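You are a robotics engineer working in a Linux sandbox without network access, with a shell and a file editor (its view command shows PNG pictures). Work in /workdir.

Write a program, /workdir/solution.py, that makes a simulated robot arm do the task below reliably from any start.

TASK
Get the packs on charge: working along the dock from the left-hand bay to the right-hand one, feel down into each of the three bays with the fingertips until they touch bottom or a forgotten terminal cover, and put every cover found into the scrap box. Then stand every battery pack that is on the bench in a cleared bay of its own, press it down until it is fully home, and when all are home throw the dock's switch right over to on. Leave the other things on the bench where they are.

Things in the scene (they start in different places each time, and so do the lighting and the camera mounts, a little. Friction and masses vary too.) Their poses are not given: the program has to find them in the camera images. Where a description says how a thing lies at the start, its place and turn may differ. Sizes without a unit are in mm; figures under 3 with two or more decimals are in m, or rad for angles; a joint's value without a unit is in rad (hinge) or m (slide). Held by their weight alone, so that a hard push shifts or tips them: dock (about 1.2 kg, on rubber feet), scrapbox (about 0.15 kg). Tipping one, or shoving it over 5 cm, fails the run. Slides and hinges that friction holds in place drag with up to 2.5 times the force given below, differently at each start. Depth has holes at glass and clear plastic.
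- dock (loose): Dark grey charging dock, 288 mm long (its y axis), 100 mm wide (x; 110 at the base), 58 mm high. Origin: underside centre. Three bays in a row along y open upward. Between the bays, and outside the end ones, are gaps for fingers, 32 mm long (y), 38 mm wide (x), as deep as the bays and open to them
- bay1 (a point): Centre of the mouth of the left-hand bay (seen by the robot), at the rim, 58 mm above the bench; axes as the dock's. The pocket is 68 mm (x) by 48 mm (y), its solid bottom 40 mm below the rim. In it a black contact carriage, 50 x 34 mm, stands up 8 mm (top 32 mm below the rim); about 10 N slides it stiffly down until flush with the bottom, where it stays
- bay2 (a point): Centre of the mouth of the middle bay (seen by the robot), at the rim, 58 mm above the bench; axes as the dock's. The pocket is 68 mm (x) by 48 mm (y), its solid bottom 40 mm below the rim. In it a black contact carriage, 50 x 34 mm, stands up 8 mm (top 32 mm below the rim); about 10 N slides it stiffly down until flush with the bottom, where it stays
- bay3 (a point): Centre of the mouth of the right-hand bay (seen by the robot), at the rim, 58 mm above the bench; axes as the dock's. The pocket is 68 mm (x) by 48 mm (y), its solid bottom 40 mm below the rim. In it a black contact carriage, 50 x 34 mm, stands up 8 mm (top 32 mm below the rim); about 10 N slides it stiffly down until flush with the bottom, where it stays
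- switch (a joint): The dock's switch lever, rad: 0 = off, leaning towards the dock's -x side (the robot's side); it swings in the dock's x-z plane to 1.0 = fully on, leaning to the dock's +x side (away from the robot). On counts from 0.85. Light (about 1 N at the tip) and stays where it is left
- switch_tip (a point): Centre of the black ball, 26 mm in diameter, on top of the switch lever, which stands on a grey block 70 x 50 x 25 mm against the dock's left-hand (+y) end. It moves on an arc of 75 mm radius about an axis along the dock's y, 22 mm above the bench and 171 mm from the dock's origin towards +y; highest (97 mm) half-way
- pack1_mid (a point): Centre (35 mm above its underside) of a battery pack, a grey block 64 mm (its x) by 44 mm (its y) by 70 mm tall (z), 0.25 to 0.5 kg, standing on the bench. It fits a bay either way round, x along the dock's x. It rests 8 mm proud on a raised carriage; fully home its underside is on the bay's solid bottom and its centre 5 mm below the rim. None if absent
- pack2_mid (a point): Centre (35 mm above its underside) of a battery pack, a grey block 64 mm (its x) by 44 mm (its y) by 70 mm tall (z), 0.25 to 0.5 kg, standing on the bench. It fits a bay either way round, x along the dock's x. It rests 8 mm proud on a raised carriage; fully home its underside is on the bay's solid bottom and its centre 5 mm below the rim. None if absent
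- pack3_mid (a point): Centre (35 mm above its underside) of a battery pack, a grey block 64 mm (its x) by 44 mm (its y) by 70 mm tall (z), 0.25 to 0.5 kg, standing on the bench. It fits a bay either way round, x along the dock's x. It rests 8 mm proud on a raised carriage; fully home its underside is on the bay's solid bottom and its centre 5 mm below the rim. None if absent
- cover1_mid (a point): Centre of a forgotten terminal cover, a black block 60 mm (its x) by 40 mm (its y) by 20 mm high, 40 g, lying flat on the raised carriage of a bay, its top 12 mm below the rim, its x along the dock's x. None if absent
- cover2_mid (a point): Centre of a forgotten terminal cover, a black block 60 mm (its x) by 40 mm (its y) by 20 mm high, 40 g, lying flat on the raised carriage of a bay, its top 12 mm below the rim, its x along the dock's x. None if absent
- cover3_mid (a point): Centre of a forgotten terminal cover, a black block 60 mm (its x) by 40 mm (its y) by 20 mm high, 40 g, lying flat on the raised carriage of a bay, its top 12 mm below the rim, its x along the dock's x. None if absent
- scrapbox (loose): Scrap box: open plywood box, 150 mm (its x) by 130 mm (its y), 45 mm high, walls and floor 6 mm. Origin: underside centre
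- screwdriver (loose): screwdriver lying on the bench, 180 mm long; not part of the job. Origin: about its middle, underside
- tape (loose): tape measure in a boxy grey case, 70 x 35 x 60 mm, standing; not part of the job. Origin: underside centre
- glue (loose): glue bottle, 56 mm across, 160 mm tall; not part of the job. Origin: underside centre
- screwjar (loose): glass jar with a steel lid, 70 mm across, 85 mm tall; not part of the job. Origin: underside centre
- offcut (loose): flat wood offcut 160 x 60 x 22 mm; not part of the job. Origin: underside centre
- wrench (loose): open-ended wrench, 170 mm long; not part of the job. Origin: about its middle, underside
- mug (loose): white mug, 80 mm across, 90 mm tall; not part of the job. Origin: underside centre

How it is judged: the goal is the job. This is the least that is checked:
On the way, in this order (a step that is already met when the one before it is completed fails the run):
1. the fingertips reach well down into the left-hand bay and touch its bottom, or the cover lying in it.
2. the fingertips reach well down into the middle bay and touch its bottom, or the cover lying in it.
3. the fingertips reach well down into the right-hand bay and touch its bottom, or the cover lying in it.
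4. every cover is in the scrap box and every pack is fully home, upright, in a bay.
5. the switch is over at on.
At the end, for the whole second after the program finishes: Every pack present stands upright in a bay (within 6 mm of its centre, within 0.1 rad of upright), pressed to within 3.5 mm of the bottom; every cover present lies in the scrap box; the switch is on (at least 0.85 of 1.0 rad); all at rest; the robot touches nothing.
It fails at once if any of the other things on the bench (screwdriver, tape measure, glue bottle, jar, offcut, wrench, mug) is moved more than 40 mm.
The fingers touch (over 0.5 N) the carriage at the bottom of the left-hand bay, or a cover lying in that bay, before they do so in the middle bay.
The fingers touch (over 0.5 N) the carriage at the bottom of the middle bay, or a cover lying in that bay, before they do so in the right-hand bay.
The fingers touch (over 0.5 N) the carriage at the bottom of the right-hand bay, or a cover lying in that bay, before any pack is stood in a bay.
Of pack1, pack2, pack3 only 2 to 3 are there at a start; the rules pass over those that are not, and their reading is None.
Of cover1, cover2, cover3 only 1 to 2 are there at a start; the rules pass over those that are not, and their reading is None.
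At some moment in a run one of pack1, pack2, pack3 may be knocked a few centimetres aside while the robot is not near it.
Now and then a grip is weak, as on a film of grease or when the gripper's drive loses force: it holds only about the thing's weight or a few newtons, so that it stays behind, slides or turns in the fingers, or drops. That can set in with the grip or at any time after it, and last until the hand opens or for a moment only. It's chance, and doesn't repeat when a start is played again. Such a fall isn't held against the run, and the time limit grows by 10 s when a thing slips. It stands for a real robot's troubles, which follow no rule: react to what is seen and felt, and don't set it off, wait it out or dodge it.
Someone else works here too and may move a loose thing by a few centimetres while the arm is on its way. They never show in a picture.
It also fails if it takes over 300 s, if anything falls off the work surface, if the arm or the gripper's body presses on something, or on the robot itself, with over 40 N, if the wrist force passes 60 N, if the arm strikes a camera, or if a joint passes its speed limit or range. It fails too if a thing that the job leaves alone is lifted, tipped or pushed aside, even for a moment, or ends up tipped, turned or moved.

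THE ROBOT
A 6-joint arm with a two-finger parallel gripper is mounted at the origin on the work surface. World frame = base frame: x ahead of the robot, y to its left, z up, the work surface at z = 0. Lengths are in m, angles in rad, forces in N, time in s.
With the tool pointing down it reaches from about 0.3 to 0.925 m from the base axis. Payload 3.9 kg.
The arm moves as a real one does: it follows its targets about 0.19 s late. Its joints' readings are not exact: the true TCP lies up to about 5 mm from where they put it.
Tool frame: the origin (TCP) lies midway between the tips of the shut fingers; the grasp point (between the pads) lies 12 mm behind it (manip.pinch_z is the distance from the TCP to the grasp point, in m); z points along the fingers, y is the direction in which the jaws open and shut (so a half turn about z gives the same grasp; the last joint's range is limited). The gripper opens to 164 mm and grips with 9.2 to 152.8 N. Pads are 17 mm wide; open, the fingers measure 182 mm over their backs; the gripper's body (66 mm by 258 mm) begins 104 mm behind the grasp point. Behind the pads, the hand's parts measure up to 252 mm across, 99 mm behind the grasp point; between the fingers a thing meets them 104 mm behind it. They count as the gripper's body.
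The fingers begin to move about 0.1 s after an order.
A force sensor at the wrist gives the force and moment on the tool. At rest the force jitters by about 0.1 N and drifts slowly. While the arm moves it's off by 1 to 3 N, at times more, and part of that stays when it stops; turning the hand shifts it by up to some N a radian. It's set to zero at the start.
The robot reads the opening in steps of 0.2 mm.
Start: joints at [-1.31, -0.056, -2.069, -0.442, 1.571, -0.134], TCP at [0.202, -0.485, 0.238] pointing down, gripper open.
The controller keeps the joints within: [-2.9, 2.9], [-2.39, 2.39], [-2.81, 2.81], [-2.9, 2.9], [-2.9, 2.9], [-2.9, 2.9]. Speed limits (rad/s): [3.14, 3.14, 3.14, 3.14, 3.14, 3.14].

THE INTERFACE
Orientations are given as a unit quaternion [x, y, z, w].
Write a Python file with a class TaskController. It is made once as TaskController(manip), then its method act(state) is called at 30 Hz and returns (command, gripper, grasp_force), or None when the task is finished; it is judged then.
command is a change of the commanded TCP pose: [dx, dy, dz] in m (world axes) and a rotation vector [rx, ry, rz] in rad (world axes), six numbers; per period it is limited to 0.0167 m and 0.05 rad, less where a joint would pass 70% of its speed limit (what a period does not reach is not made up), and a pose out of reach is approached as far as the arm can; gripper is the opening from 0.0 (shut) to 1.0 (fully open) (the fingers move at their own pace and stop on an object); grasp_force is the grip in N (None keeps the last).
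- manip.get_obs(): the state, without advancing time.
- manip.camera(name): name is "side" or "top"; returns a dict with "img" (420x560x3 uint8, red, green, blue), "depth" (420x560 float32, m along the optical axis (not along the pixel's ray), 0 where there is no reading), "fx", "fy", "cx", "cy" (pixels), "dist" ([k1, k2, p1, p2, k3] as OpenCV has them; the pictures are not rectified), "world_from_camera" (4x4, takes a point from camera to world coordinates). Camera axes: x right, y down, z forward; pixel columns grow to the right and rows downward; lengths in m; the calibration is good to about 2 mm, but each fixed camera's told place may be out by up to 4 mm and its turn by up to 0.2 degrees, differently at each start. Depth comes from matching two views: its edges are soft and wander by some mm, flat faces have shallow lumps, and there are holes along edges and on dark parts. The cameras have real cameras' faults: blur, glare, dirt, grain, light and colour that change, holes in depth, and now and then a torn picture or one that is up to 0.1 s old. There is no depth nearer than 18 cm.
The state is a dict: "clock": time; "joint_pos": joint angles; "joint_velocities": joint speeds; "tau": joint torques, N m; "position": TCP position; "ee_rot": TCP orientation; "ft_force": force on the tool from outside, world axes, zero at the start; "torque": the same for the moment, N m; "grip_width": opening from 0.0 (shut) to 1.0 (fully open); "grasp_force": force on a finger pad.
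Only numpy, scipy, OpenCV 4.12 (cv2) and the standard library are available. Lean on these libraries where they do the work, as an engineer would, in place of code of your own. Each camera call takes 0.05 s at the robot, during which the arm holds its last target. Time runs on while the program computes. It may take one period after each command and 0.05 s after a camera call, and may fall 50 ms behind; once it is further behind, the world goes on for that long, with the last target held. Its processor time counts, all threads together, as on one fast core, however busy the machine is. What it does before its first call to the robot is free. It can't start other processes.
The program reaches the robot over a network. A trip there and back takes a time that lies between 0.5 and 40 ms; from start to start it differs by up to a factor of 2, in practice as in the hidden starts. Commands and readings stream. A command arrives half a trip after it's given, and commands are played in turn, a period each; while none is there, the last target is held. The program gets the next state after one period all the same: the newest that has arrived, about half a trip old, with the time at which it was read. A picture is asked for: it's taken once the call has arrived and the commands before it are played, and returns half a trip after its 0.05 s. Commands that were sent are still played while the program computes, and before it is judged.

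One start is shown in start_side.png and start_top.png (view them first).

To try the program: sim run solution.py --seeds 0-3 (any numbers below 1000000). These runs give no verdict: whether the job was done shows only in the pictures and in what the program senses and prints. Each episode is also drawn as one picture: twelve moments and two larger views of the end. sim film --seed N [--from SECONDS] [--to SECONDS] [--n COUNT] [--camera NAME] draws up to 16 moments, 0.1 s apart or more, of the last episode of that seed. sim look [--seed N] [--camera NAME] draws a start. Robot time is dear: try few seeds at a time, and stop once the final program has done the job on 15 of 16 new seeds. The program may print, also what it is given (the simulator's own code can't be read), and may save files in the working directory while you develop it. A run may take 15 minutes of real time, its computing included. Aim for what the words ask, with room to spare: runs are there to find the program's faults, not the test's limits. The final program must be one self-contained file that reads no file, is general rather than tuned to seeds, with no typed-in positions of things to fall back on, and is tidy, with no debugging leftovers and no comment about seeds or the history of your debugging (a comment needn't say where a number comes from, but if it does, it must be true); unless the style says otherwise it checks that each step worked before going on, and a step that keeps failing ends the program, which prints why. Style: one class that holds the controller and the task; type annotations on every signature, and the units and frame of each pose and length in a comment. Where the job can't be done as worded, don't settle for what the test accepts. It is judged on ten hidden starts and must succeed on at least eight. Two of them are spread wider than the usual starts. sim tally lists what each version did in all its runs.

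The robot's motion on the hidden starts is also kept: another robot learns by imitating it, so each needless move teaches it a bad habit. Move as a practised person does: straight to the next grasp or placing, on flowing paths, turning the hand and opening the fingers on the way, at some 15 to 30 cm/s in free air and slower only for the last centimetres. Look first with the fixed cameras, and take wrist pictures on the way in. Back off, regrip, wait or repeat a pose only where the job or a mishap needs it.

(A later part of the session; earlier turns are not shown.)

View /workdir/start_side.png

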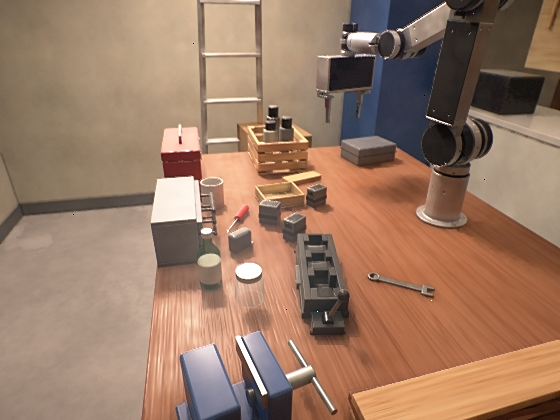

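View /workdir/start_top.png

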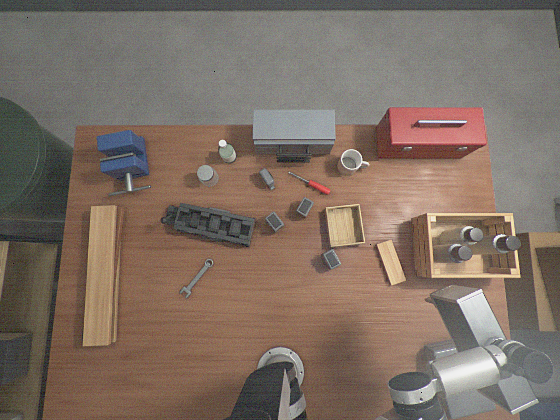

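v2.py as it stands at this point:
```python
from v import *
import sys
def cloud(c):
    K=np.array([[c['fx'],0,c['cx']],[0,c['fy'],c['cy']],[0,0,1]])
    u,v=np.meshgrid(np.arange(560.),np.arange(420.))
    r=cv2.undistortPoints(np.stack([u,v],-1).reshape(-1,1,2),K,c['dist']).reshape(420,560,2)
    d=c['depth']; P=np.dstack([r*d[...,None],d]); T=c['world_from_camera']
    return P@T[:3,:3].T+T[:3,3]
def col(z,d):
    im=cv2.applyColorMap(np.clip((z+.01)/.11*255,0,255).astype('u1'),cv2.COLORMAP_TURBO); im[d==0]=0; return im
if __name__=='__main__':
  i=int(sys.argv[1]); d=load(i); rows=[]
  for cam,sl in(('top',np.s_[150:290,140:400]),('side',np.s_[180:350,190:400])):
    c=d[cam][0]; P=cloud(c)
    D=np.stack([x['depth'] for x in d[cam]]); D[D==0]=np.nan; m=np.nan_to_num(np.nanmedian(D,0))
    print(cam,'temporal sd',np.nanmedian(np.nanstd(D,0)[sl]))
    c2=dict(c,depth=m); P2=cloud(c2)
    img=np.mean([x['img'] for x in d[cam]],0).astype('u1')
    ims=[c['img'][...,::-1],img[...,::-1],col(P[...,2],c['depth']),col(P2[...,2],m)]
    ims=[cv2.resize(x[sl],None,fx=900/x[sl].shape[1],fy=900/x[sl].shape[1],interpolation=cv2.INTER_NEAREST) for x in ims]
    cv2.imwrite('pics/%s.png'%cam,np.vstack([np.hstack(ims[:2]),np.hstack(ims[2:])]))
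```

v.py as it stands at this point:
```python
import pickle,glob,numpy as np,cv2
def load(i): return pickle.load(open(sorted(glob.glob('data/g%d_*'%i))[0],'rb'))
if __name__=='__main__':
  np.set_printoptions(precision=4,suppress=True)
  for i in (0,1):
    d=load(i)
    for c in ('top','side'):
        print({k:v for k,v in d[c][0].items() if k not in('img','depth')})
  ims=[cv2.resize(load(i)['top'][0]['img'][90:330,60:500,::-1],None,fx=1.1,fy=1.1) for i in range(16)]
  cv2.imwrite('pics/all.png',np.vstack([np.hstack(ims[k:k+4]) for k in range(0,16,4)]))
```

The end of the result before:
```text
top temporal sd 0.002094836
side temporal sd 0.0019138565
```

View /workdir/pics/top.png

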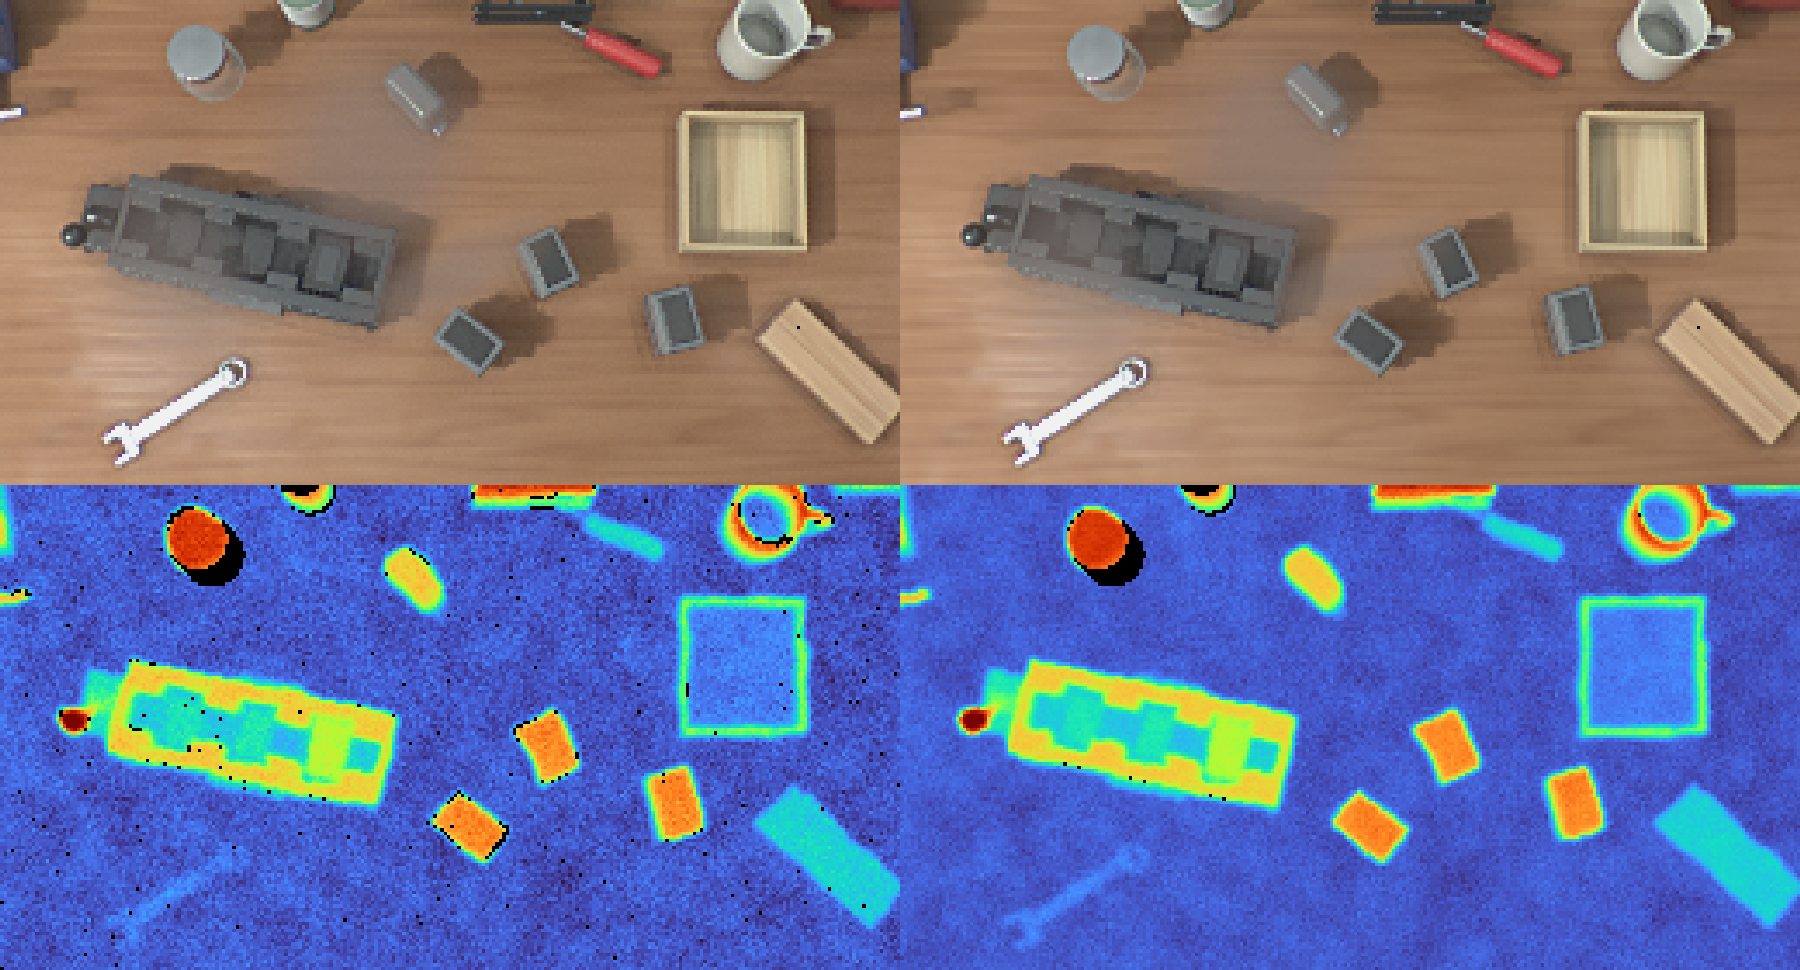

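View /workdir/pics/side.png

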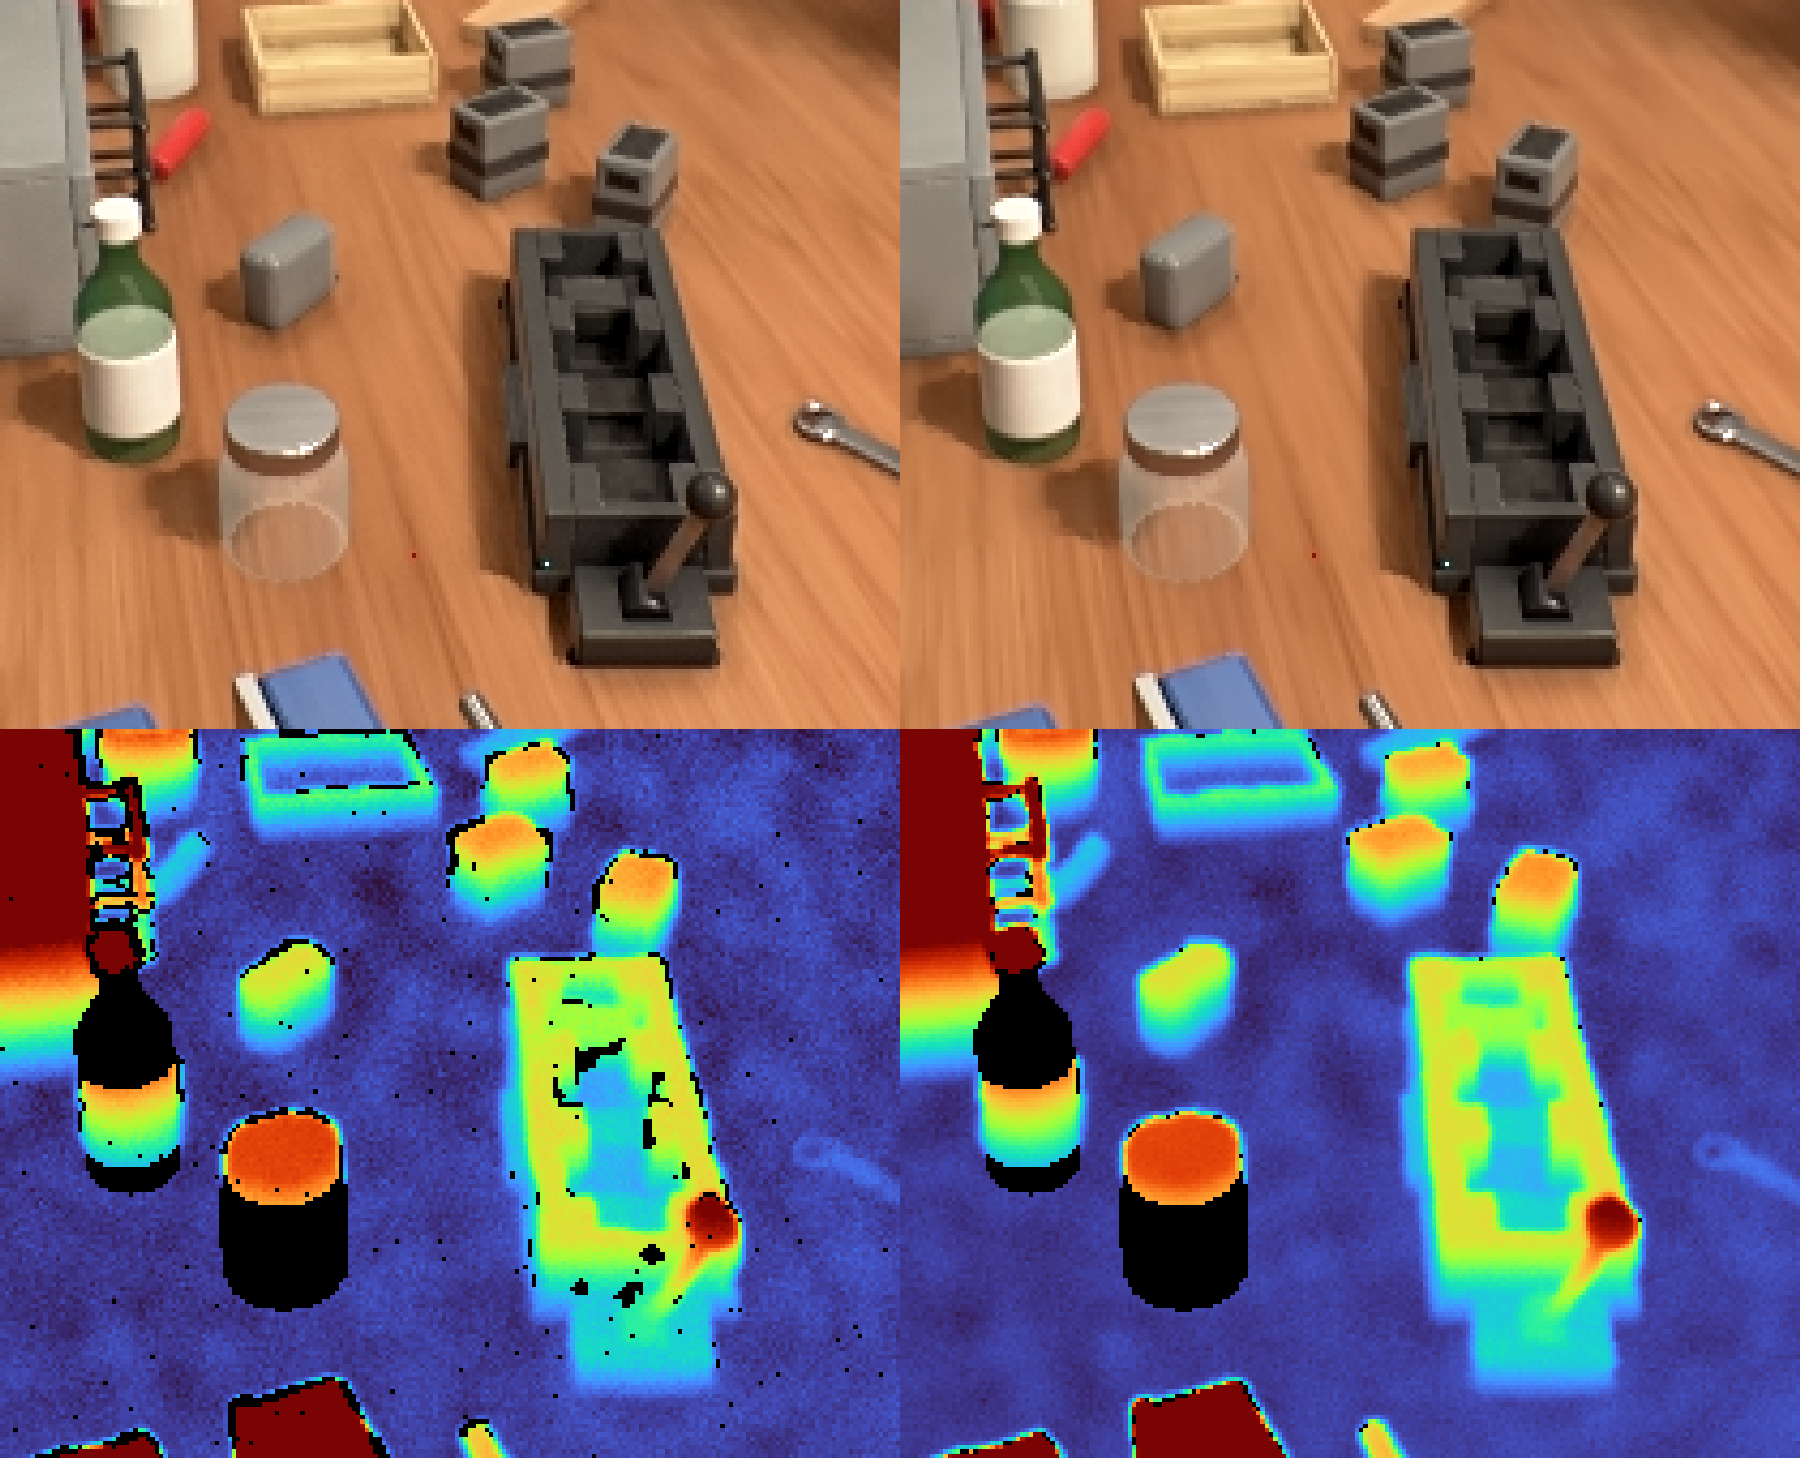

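```bash
cd /workdir; cat > v3.py <<'E'
from v2 import *
import warnings; warnings.simplefilter('ignore')
np.set_printoptions(precision=2,suppress=True)
ims=[]
for i in range(16):
    d=load(i); out=[]
    for cam in('top','side'):
        cs=[];R=[]
        for c in d[cam]:
            P=cloud(c); m=(c['depth']>0)&(abs(P[...,2])<.015)&(P[...,0]>.15)&(P[...,0]<.85)&(abs(P[...,1])<.6)
            Q=P[m]
            for t in(.015,.007,.005):
                A=np.c_[Q[:,0]-.55,Q[:,1],np.ones(len(Q))]; k=np.linalg.lstsq(A,Q[:,2],rcond=None)[0]; Q=Q[abs(A@k-Q[:,2])<t]
            cs.append(k*1000); R.append(P[...,2]-k[0]*(P[...,0]-.55)-k[1]*P[...,1]-k[2])
        out+= [np.mean(cs,0),np.std(cs,0)]
        if i<2:
            for r in (R[0],R[3],np.mean(R,0)): ims.append(cv2.applyColorMap(np.clip(cv2.GaussianBlur(r,(0,0),1.5)/.005*128+128,0,255).astype('u1'),cv2.COLORMAP_TURBO))
    print(i,*out)
cv2.imwrite('pics/a.png',np.vstack([np.hstack(ims[k:k+3]) for k in range(0,12,3)]))
E
python v3.py
```

View /workdir/pics/a.png

```text
0 [0.76 1.12 0.95] [0.16 0.08 0.04] [-2.56  1.01 -3.28] [0.18 0.24 0.09]
1 [ 0.5  -2.19  1.8 ] [0.27 0.1  0.03] [ 1.1  -3.86  3.36] [0.17 0.15 0.04]
2 [ 2.84 -0.47  2.45] [0.17 0.03 0.04] [ 3.81  1.44 -2.95] [0.41 0.21 0.05]
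3 [-0.21  3.28 -2.57] [0.07 0.06 0.04] [-1.6  -1.08  0.03] [0.2  0.13 0.05]
4 [-0.32 -0.74 -1.86] [0.18 0.08 0.05] [-1.04  1.15 -4.13] [0.19 0.29 0.09]
5 [0.86 0.27 0.73] [0.09 0.03 0.04] [ 0.94  1.34 -2.16] [0.17 0.14 0.08]
6 [ 0.96 -3.78  0.15] [0.24 0.06 0.05] [ 2.29 -0.38  1.37] [0.17 0.05 0.06]
7 [ 3.08 -1.14  1.47] [0.08 0.09 0.04] [ 0.58 -0.83 -1.65] [0.11 0.08 0.04]
8 [ 0.47  0.27 -0.58] [0.09 0.09 0.01] [-1.47 -2.33  0.53] [0.21 0.08 0.03]
9 [ 0.95 -0.33 -4.19] [0.14 0.14 0.03] [-2.04  3.05 -6.5 ] [0.15 0.25 0.09]
10 [-0.56  1.8  -0.71] [0.21 0.06 0.02] [-1.77  1.74 -0.05] [0.2  0.13 0.06]
11 [2.58 2.05 0.36] [0.14 0.13 0.03] [-0.67 -0.8   1.61] [0.46 0.17 0.11]
12 [-1.98 -1.02  1.26] [0.14 0.15 0.01] [-0.29  1.16  0.69] [0.27 0.25 0.09]
13 [ 2.29 -0.93  2.61] [0.07 0.07 0.03] [-2.44 -0.05  2.35] [0.23 0.21 0.08]
14 [-0.33 -1.21  5.93] [0.11 0.08 0.02] [ 0.48 -1.94  0.41] [0.37 0.1  0.07]
15 [-1.68  1.69  0.78] [0.19 0.07 0.01] [-1.54 -1.08 -1.29] [0.15 0.14 0.06]
```

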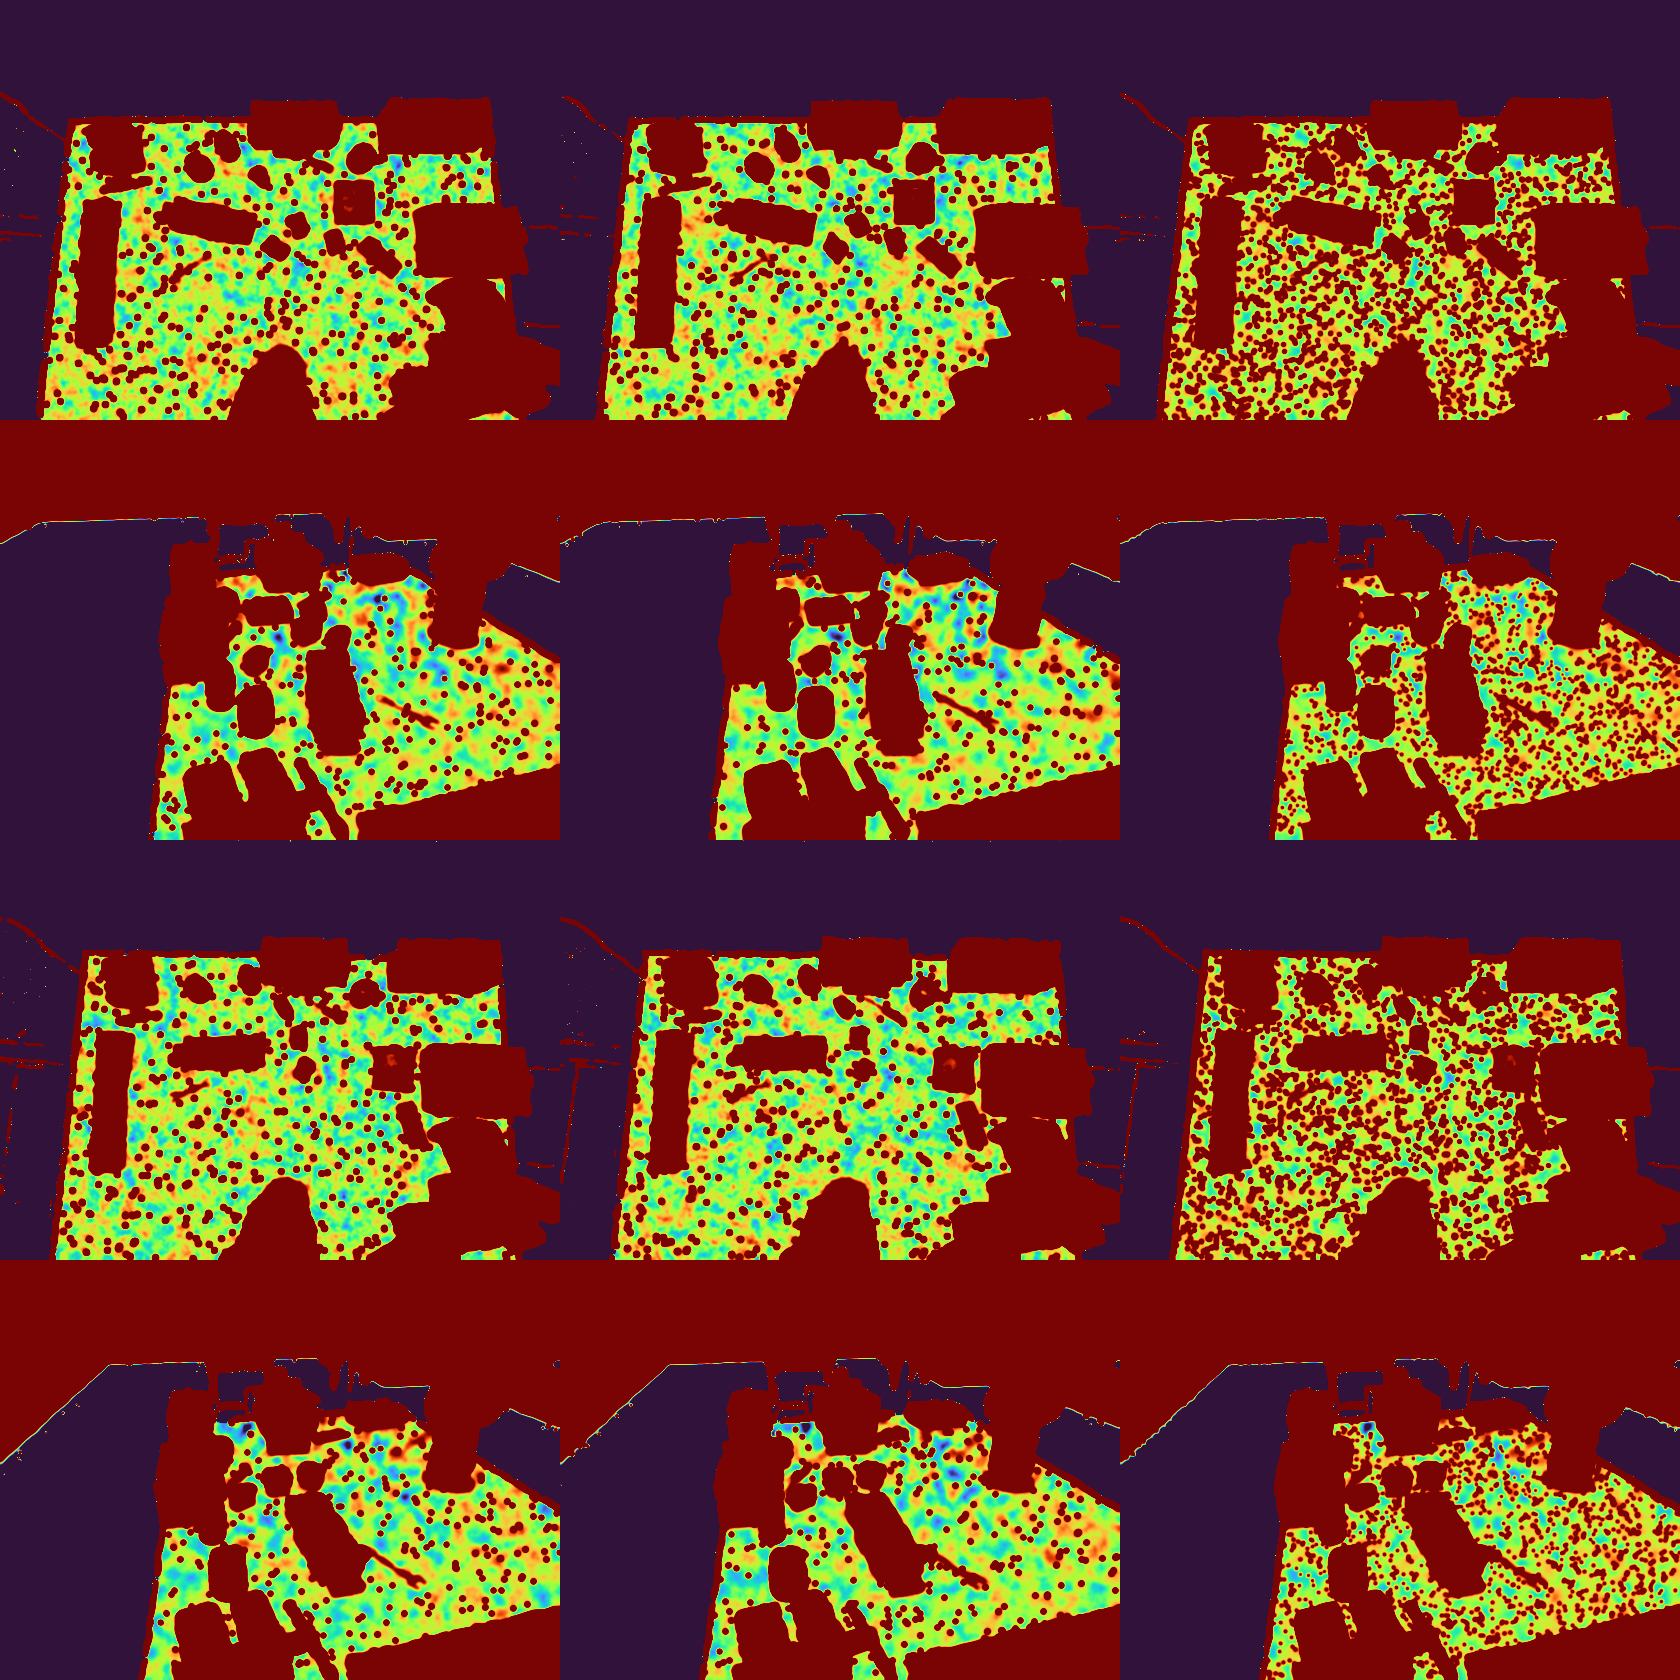

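```bash
cd /workdir; cat > per.py <<'E'
import numpy as np, cv2
from scipy.spatial.transform import Rotation
def blk(x,y,z0,z1,hx,hy): return [x-hx,y-hy,z0,x+hx,y+hy,z1]
DOCK=np.array([blk(0,0,0,18,50,144),blk(0,0,0,10,55,144),blk(0,169,0,25,35,25)]
 +[blk(s*42,0,0,58,8,144) for s in(-1,1)]+[blk(0,s*140,0,58,50,4) for s in(-1,1)]
 +[blk(s*27,y,0,58,8,16) for s in(-1,1) for y in(-120,-40,40,120)]+[blk(0,y,0,26,25,17) for y in(80,0,-80)])/1e3
PACK=np.array([blk(0,0,0,70,32,22)])/1e3
BOX=np.array([blk(0,0,0,6,75,65)]+[blk(s*72,0,0,45,3,65) for s in(-1,1)]+[blk(0,s*62,0,45,75,3) for s in(-1,1)])/1e3
def rz(a): c,s=np.cos(a),np.sin(a); return np.array([[c,-s,0],[s,c,0],[0,0,1]])
def med(cs):
    D=np.stack([c['depth'] for c in cs]); n=(D>0).sum(0); D=np.sort(D,0); k=len(cs)-n+n//2
    return np.take_along_axis(D,np.minimum(k,len(cs)-1)[None],0)[0]
def mkcam(c,depth):
    K=np.array([[c['fx'],0,c['cx']],[0,c['fy'],c['cy']],[0,0,1]])
    u,v=np.meshgrid(np.arange(560.),np.arange(420.))
    r=cv2.undistortPoints(np.stack([u,v],-1).reshape(-1,1,2),K,c['dist']).reshape(420,560,2)
    r=np.dstack([r,np.ones((420,560))]); R=c['world_from_camera'][:3,:3]; o=c['world_from_camera'][:3,3].copy()
    P=(r*depth[...,None])[::3,::3].reshape(-1,3)@R.T+o
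    Q=P[(abs(P[:,2])<.015)&(P[:,0]>.15)&(P[:,0]<.85)&(abs(P[:,1])<.6)]
    for t in(.007,.004,.004):
        A=np.c_[Q[:,:2],np.ones(len(Q))]; k=np.linalg.lstsq(A,Q[:,2],rcond=None)[0]; Q=Q[abs(A@k-Q[:,2])<t]
    L=Rotation.from_rotvec([-k[1],k[0],0]).as_matrix(); R=L@R
    o[2]-=np.mean(((Q-o)@L.T+o)[:,2])
    return dict(K=K,dist=c['dist'],R=R,o=o,rays=(r@R.T).astype('f4'))
def proj(cam,P):
    return cv2.projectPoints((P-cam['o'])@cam['R'],np.zeros(3),np.zeros(3),cam['K'],cam['dist'])[0][:,0]
def cast(boxes,p,o,d):
    R=rz(p[3]).astype('f4'); o=((o-p[:3])@R).astype('f4'); inv=1/(d@R).T
    a=(boxes[:,:3].astype('f4')-o)[:,:,None]*inv; b=(boxes[:,3:].astype('f4')-o)[:,:,None]*inv
    n=np.minimum(a,b).max(1); f=np.maximum(a,b).min(1)
    return np.where(n<f,n,np.inf).min(0)
def fit(cam,depth,boxes,p,sig=.9,it=8,dbg=False):
    lo,hi=boxes[:,:3].min(0),boxes[:,3:].max(0)
    C=np.array(np.meshgrid(*zip(lo,hi))).reshape(3,-1).T@rz(p[3]).T+p[:3]
    uv=proj(cam,C); (u0,v0),(u1,v1)=(uv.min(0)-5).astype(int),(uv.max(0)+7).astype(int)
    rays=cam['rays'][v0:v1,u0:u1]; obs=depth[v0:v1,u0:u1]; h,w=obs.shape
    d=cv2.resize(rays,None,fx=3,fy=3).reshape(-1,3); tab=-cam['o'][2]/d[:,2]
    def rend(p):
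        t=np.minimum(cast(boxes,p,cam['o'],d),tab).reshape(3*h,3*w)
        return cv2.GaussianBlur(cv2.resize(t,(w,h),interpolation=cv2.INTER_AREA),(0,0),sig)
    p=p.copy()
    for i in range(it):
        m=rend(p); r=obs-m; W=(obs>0)/(1+(r/.01)**2)
        J=[]
        for k,e in((0,.001),(1,.001),(3,.02)):
            s=np.zeros(4); s[k]=e; J.append(((rend(p+s)-rend(p-s))/2/e).ravel())
        J=np.array(J).T; W=W.ravel()
        s=np.linalg.solve(J.T@(J*W[:,None]),J.T@(W*r.ravel())); p[[0,1,3]]+=s
    return p,np.where(obs>0,r,0)
def coarse(cam,depth):
    P=cam['rays']*depth[...,None]+cam['o']; z=P[...,2]; ws=(depth>0)&(P[...,0]>.25)&(P[...,0]<.82)&(abs(P[...,1])<.55)
    out={'pack':[]}
    for name,lo,hi,sz in(('dock',.048,.066,(.288,.1)),('pack',.062,.078,(.064,.044)),('box',.022,.05,(.15,.13))):
        m=cv2.morphologyEx((ws&(z>lo)&(z<hi)).astype('u1'),cv2.MORPH_OPEN,np.ones((2,2) if name!='box' else (1,1)))
        n,L=cv2.connectedComponents(m)
        for k in range(1,n):
            q=P[L==k][:,:2].astype('f4')
            if len(q)<80: continue
            c,(a,b),t=cv2.minAreaRect(q); t=np.radians(t)
            if a<b:a,b,t=b,a,t+np.pi/2
            if abs(a-sz[0])<(.05 if name=='dock' else .014) and abs(b-sz[1])<.016:
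                if name=='dock': t-=np.pi/2
                p=np.array([*c,0,(t+np.pi/2)%np.pi-np.pi/2])
                if name=='pack': out[name].append(p)
                else: out[name]=p
    return out
if __name__=='__main__':
  from v import load
  np.set_printoptions(precision=1,suppress=True,linewidth=200); ims=[]
  for i in range(16):
    d=load(i); D={k:med(d[k]) for k in('top','side')}; cam={k:mkcam(d[k][0],D[k]) for k in D}
    o=coarse(cam['top'],D['top']); print(i)
    for nm,B,p in [(n,B,o[n]) for n,B in(('dock',DOCK),('box',BOX)) if n in o]+[('pack',PACK,p) for p in o['pack']]:
        a,ra=fit(cam['top'],D['top'],B,p); b,rb=fit(cam['side'],D['side'],B,a)
        s=[np.std([fit(cam[k],c['depth'],B,q,it=2)[0] for c in d[k]],0)[[0,1,3]]*1e3 for k,q in(('top',a),('side',b))] if i<4 else ''
        print('  ',nm,a*1e3,'side-top',(b-a)[[0,1,3]]*1e3,*s)
        if i<4 and (nm!='pack' or p is o['pack'][0]):
            for r in(ra,rb): ims.append(cv2.resize(cv2.applyColorMap(np.clip(r/.02*128+128,0,255).astype('u1'),cv2.COLORMAP_TURBO),(300,300),interpolation=0))
  cv2.imwrite('pics/a.png',np.vstack([np.hstack(ims[k:k+6]) for k in range(0,len(ims)-5,6)]))
E
python per.py
```

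View /workdir/pics/a.png

```text
0
   box [ 601.3 -275.4    0.   -22.6] side-top [-1.4 -2.5 13.1] [0.1 0.3 2.2] [0.4 0.3 9. ]
   pack [514.  -64.3   0.  427.6] side-top [-4.  -3.7 49.4] [0.6 0.4 7.1] [ 0.4  0.7 37.2]
   pack [ 454.2 -194.4    0.   256.4] side-top [  -2.7   -3.7 -133.4] [ 0.4  0.5 17.2] [ 0.3  0.3 16.8]
   pack [430.9  17.6   0.  899.7] side-top [-0.9  0.2 53.8] [0.2 0.  5.4] [0.4 0.6 9.5]
1
   box [ 488.8 -393.9    0.   -73.1] side-top [-1.   2.8 -4.4] [0.2 0.2 4.2] [0.2 0.4 1.2]
   pack [594.6 -35.5   0.   20.6] side-top [  0.9   3.4 -48.4] [ 0.3  0.3 16.7] [ 0.2  0.5 14.3]
   pack [ 476.9  -57.1    0.  -494.4] side-top [-0.2  3.8 63.2] [ 0.2  0.5 10.8] [0.3 0.4 7.5]
2
   box [ 564.  -202.7    0.   -90.6] side-top [3.1 2.6 9.7] [0.3 0.1 5.3] [0.2 0.3 4.6]
   pack [648.   29.9   0.  264.4] side-top [   4.7    5.1 -135.8] [ 0.2  0.1 11.8] [ 0.3  0.4 20.2]
   pack [536.4 -46.3   0.  221.5] side-top [  3.2  -0.4 -34.4] [ 0.4  0.1 17.5] [ 0.4  0.2 26. ]
   pack [ 504.7 -363.5    0.  1419.1] side-top [  4.7  -1.1 240.9] [0.2 0.2 7. ] [ 0.2  0.5 12.2]
3
   box [ 480.6 -290.8    0.   -53.3] side-top [  3.6  -0.2 -43.1] [0.3 0.2 3.5] [0.3 0.5 3.4]
   pack [ 439.   -64.4    0.  -626.4] side-top [ 4.3 -1.9 35.7] [ 0.4  0.4 14.5] [ 0.4  0.4 31. ]
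   pack [ 361.5 -212.3    0.   484.2] side-top [ 4.7  1.7 59.9] [0.3 0.5 8.6] [ 0.5  0.7 15.7]
4
   box [ 602.2 -366.4    0.    37.1] side-top [ 4.2 -4.3 26.2]
   pack [ 556.6 -126.1    0.  -761. ] side-top [ 3.4 -3.8 99.4]
   pack [ 520.8 -211.2    0.     6.5] side-top [  8.   -0.6 -67.1]
5
   box [ 551.1 -404.4    0.  -140.9] side-top [ 4.2 -6.8 14.3]
   pack [638.1  28.7   0.  -76.7] side-top [  1.1   1.  -27.2]
   pack [ 524.  -171.9    0.   383.1] side-top [ 1.8 -4.  60.2]
6
   box [ 536.4 -290.6    0.   -19.1] side-top [-1.3  2.   4.2]
   pack [ 624.4 -130.1    0.   481.8] side-top [ 1.4  1.5 73.5]
   pack [ 419.2 -224.8    0.  -167.3] side-top [-0.2  2.  33. ]
7
   box [ 571.5 -290.9    0.   145.4] side-top [ 4.1 -4.1 13.2]
   pack [ 539.4  -67.7    0.  -130.4] side-top [ 5.3 -4.5 34.7]
   pack [ 417.1  -86.9    0.  -215.2] side-top [ 4.8 -6.6 81.3]
   pack [ 392.5 -188.     0.   259.8] side-top [ 5.6 -4.3 55.3]
8
   dock [418.  150.1   0.   79.8] side-top [-2.9 -2.9 -3.4]
   pack [558.4 -72.7   0.  230.2] side-top [-1.7 -3.  13. ]
   pack [ 457.2 -197.3    0.   508.2] side-top [ -3.3  -4.9 -18.2]
9
   dock [446.6 141.6   0.   88.9] side-top [-0.5 -3.3 12.3]
   box [ 483.9 -327.5    0.    42.9] side-top [ 1.1 -3.6  1.3]
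   pack [ 525.1 -104.2    0.  -257.4] side-top [ 1.4 -5.2 34.8]
   pack [ 505.5 -189.9    0.   342.5] side-top [  1.7  -4.6 -87.8]
   pack [ 419.3 -121.6    0.   194.9] side-top [  1.8  -0.9 -13.1]
10
   pack [423.5   1.4   0.  683.6] side-top [ 0.1  8.8 25.1]
   pack [ 415.2 -279.3    0.   130.9] side-top [ 2.8  8.3 14.6]
11
   box [ 507.  -250.1    0.  -104.6] side-top [6.6 3.4 5. ]
   pack [583.4 -72.8   0.  479. ] side-top [  5.1  -0.3 127.4]
   pack [ 503.5 -355.4    0.    85.8] side-top [ 6.1  2.3 44.6]
   pack [ 478.8 -100.8    0.   567.8] side-top [ 7.4  1.7 -4.5]
12
   pack [ 540.6 -165.2    0.   -79.4] side-top [ 6.  -6.  86.7]
   pack [ 430.3 -302.     0.   -29. ] side-top [ 4.  -3.1 -4.6]
13
   box [ 514.  -214.5    0.  -139.6] side-top [  1.7   0.9 -19.4]
   pack [602.1   3.2   0.  155.1] side-top [ 2.   2.8 -7.8]
   pack [501.5 -38.    0.  -54.2] side-top [  0.3  -1.4 -53. ]
   pack [ 388.3 -159.3    0.  -396.7] side-top [ 0.8 -0.5 18.3]
14
   box [ 488.4 -315.1    0.   -61.3] side-top [ 4.3 -3.2 17.9]
   pack [529.5 -45.7   0.  191.9] side-top [ 4.6 -3.2  8.3]
   pack [ 405.7 -145.2    0.   212.6] side-top [ 2.9 -5.1 56.7]
   pack [ 361.5 -264.3    0.   -41.6] side-top [  4.9  -6.6 -51. ]
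15
   dock [ 441.2  199.5    0.  -203. ] side-top [-1.6  9.2 -0. ]
   box [ 549.2 -263.8    0.   120.3] side-top [-3.5  3.9  6.5]
   pack [698.1  35.2   0.  307.8] side-top [ -1.7   3.4 -15.5]
   pack [488.7  -2.9   0.  740.2] side-top [-4.5  1.5  2. ]
   pack [ 422.7 -111.4    0.   212.5] side-top [-1.1  3.6 30. ]
```

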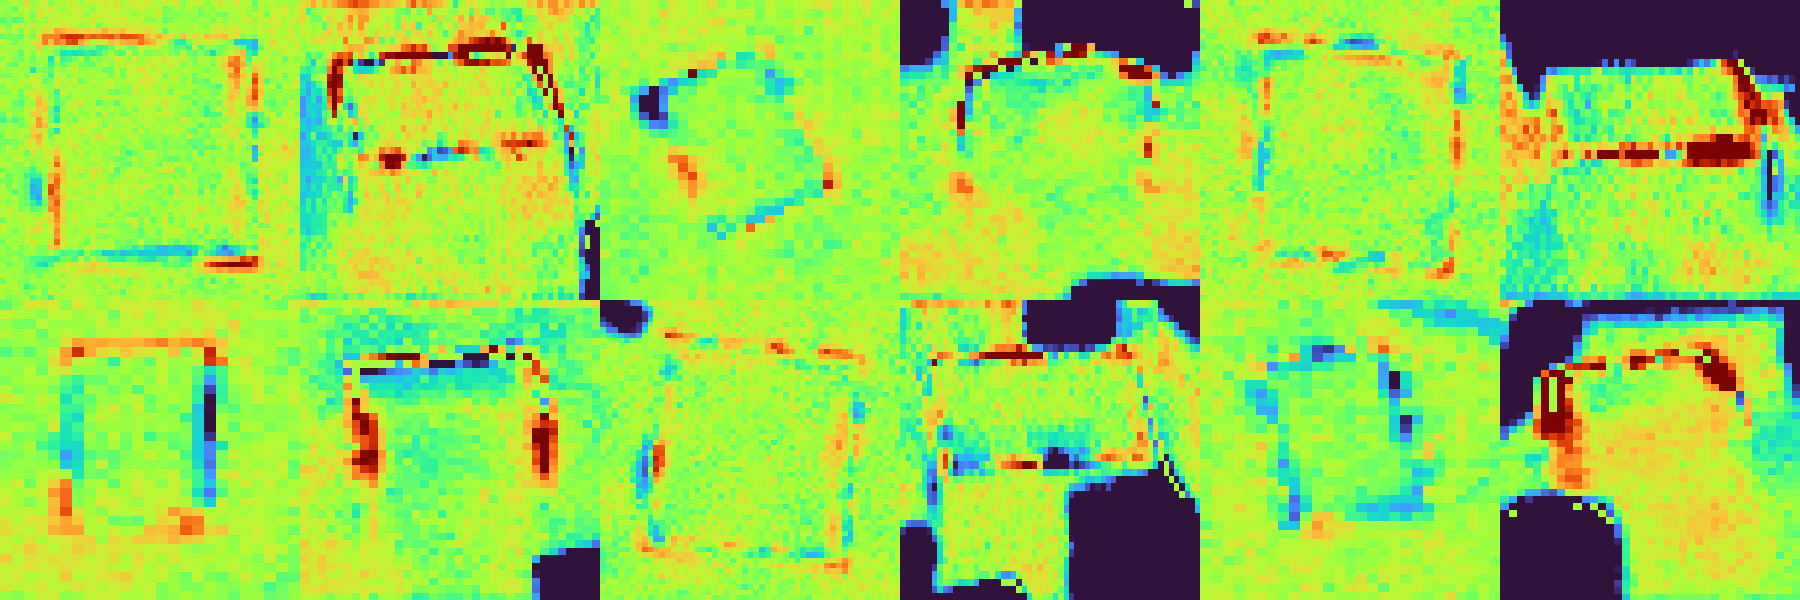

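```bash
cd /workdir; cat >> per.py <<'E'

def evidence(cam,depth,level,c,n,tol=.006):
    z=np.where(depth>0,cam['rays'][...,2]*depth+cam['o'][2],np.nan).astype('f4')
    G=np.array([[.004,0,c[0]-n*.004],[0,.004,c[1]-n*.004],[0,0,level]])-np.outer(cam['o'],[0,0,1])
    z=cv2.warpPerspective(z,cam['K']@cam['R'].T@G,(2*n+1,2*n+1),flags=cv2.INTER_NEAREST|cv2.WARP_INVERSE_MAP,borderValue=np.nan)
    return (abs(z-level)<tol).astype('f4')-(z<level-.018)
def template(B,yaw):
    top=B[B[:,5]==B[:,5].max()]; n=int(np.hypot(*top[:,3:5].max(0))/.004)+4
    g=np.arange(-n,n+1)*.004; P=np.stack(np.meshgrid(g,g),-1)@rz(yaw)[:2,:2]
    d=np.maximum(top[:,:2]-P[...,None,:],P[...,None,:]-top[:,3:5]).max(-1).min(-1)
    a=d<0; b=(d>.005)&(d<.014); return (a/a.sum()-b/b.sum()).astype('f4')
def search(cam,depth,B,level,tol,c=(.55,0),n=130,yaws=np.arange(-18,18)*np.pi/36,k=1):
    e=evidence(cam,depth,level,c,n,tol); S=np.array([cv2.filter2D(e,-1,template(B,a),borderType=0) for a in yaws]); out=[]
    for _ in range(k):
        a,j,i=np.unravel_index(S.argmax(),S.shape); out.append((np.array([c[0]+(i-n)*.004,c[1]+(j-n)*.004,0,yaws[a]]),S.max())); S[:,max(j-9,0):j+10,max(i-9,0):i+10]=0
    return out
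E
sed -i "s/^if __name__=='__main__':/if 0:/" per.py
cat > t1.py <<'E'
from per import *
from v import load
np.set_printoptions(precision=1,suppress=True,linewidth=200); H=[];I=[]
for i in range(16):
    d=load(i); D={k:med(d[k]) for k in('top','side')}; cam={k:mkcam(d[k][0],D[k]) for k in D}
    dk=search(cam['top'],D['top'],DOCK,.058,.007,k=2); bx=search(cam['top'],D['top'],BOX,.038,.014,k=2); pk=search(cam['top'],D['top'],PACK,.070,.005,k=5)
    a,ra=fit(cam['top'],D['top'],DOCK,dk[0][0]); b,rb=fit(cam['side'],D['side'],DOCK,a)
    print(i,a*1e3,(b-a)*1e3,*[np.array([s for p,s in x])*100 for x in(dk,bx,pk)])
    g=np.stack(np.meshgrid(np.arange(200,-160,-.5),np.arange(70,-70,-.5)),-1)[...,::-1]/1e3
    P=np.dstack([g,np.full(g.shape[:2],.058)]).reshape(-1,3)@rz(a[3]).T+a[:3]
    uv=proj(cam['top'],P).reshape(*g.shape).astype('f4'); c=cam['top']
    z=np.where(D['top']>0,c['rays'][...,2]*D['top']+c['o'][2],np.nan).astype('f4')
    H.append(cv2.remap(z,uv,None,1)); im=cv2.remap(np.mean([x['img'] for x in d['top']],0).astype('f4'),uv,None,2); I.append(im/np.median(im[80:200,150:650])*70)
    uv=proj(cam['side'],np.dstack([g,np.full(g.shape[:2],.058)]).reshape(-1,3)@rz(b[3]).T+b[:3]).reshape(*g.shape).astype('f4')
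    im=cv2.remap(np.mean([x['img'] for x in d['side']],0).astype('f4'),uv,None,2); I[-1]=np.hstack([I[-1],im/np.median(im[80:200,150:650])*70])
h=cv2.applyColorMap(np.clip(np.nanmean(H,0)/.07*255,0,255).astype('u1'),cv2.COLORMAP_TURBO)
cv2.imwrite('pics/a.png',np.vstack([np.hstack([h,h])]+[np.clip(x,0,255).astype('u1')[...,::-1] for x in(np.mean(I,0)*1.5,I[1],I[9],I[12])]))
E
python t1.py
```

View /workdir/pics/a.png

```text
0 [ 529.8  247.6    0.  -210.3] [-3.1 -2.8  0.  -3.7] [155.7 104.2] [173.5  88.2] [172.6 168.  165.9  84.6  74.2]
1 [537.5 241.9   0.   37. ] [-1.1  3.6  0.  -4.6] [157.9 114.2] [173.5  86.5] [173.9 154.8  86.   74.2  68.2]
2 [ 444.5  154.4    0.  -176.4] [2.7 2.6 0.  2.3] [155.7 104.2] [178.7  75.4] [174.3 170.9 168.5  87.8  71.9]
3 [572.  258.3   0.  203.2] [  3.7  -1.3   0.  -13.1] [150.5  98.5] [161.8  81.8] [166.7 149.7  84.7  72.8  66.1]
4 [ 608.3  129.3    0.  -191.9] [ 3.9 -2.7  0.  11.6] [157.1 101.7] [186.9  90.1] [183.6 161.8  87.8  72.2  67. ]
5 [534.9 225.4   0.  -95.1] [ 1.2 -0.6  0.   1.6] [161.6 113.2] [176.8  77.9] [167.4 158.2  87.9  72.7  68.9]
6 [547.8 244.3   0.  -57.5] [ 2.   1.   0.  -1.1] [146.9 102.9] [177.7  94.9] [164.4 163.5  89.6  76.7  75.7]
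7 [ 509.8  184.4    0.  -120. ] [ 6.1 -1.9  0.   2.6] [154.   98.5] [182.8  74.6] [162.4 160.  157.   89.6  72.6]
8 [418.  150.2   0.   79.8] [-2.9 -2.9  0.  -3.4] [156.9 102.5] [176.8  77. ] [165.5 158.2  88.6  79.1  63.9]
9 [446.6 141.6   0.   89. ] [-0.6 -3.3  0.  12.3] [154.1  99.7] [162.9 122.6] [171.5 167.4 164.   92.4  75.1]
10 [ 569.9  144.6    0.  -158.2] [0.  7.5 0.  5.9] [158.2 108. ] [169.8  80.6] [167.9 142.8  90.1  74.1  68.9]
11 [ 486.4  222.4    0.  -145.9] [4.9 3.2 0.  8.5] [142.3  96.8] [185.3  79. ] [179.4 176.3 158.8  89.1  74.6]
12 [ 506.7  245.2    0.  -205.4] [ 6.  -3.6  0.   6. ] [149.3  99.4] [185.1  96.4] [177.  167.3  88.7  73.2  64.7]
13 [582.9 215.7   0.   31.3] [ 2.  -2.1  0.   5.5] [150.2 108.6] [165.2  75.1] [160.  158.8 154.9  91.7  72.6]
14 [446.8 180.3   0.  161.2] [ 4.2 -1.9  0.   3.5] [144.8  95.6] [167.7  90.1] [183.  167.3 167.3  88.7  74.2]
15 [ 442.7  206.7    0.  -202.9] [-3.1  1.9  0.  -0.1] [148.7  96.6] [169.  75.] [159.  158.7 152.6  94.3  71.7]
```

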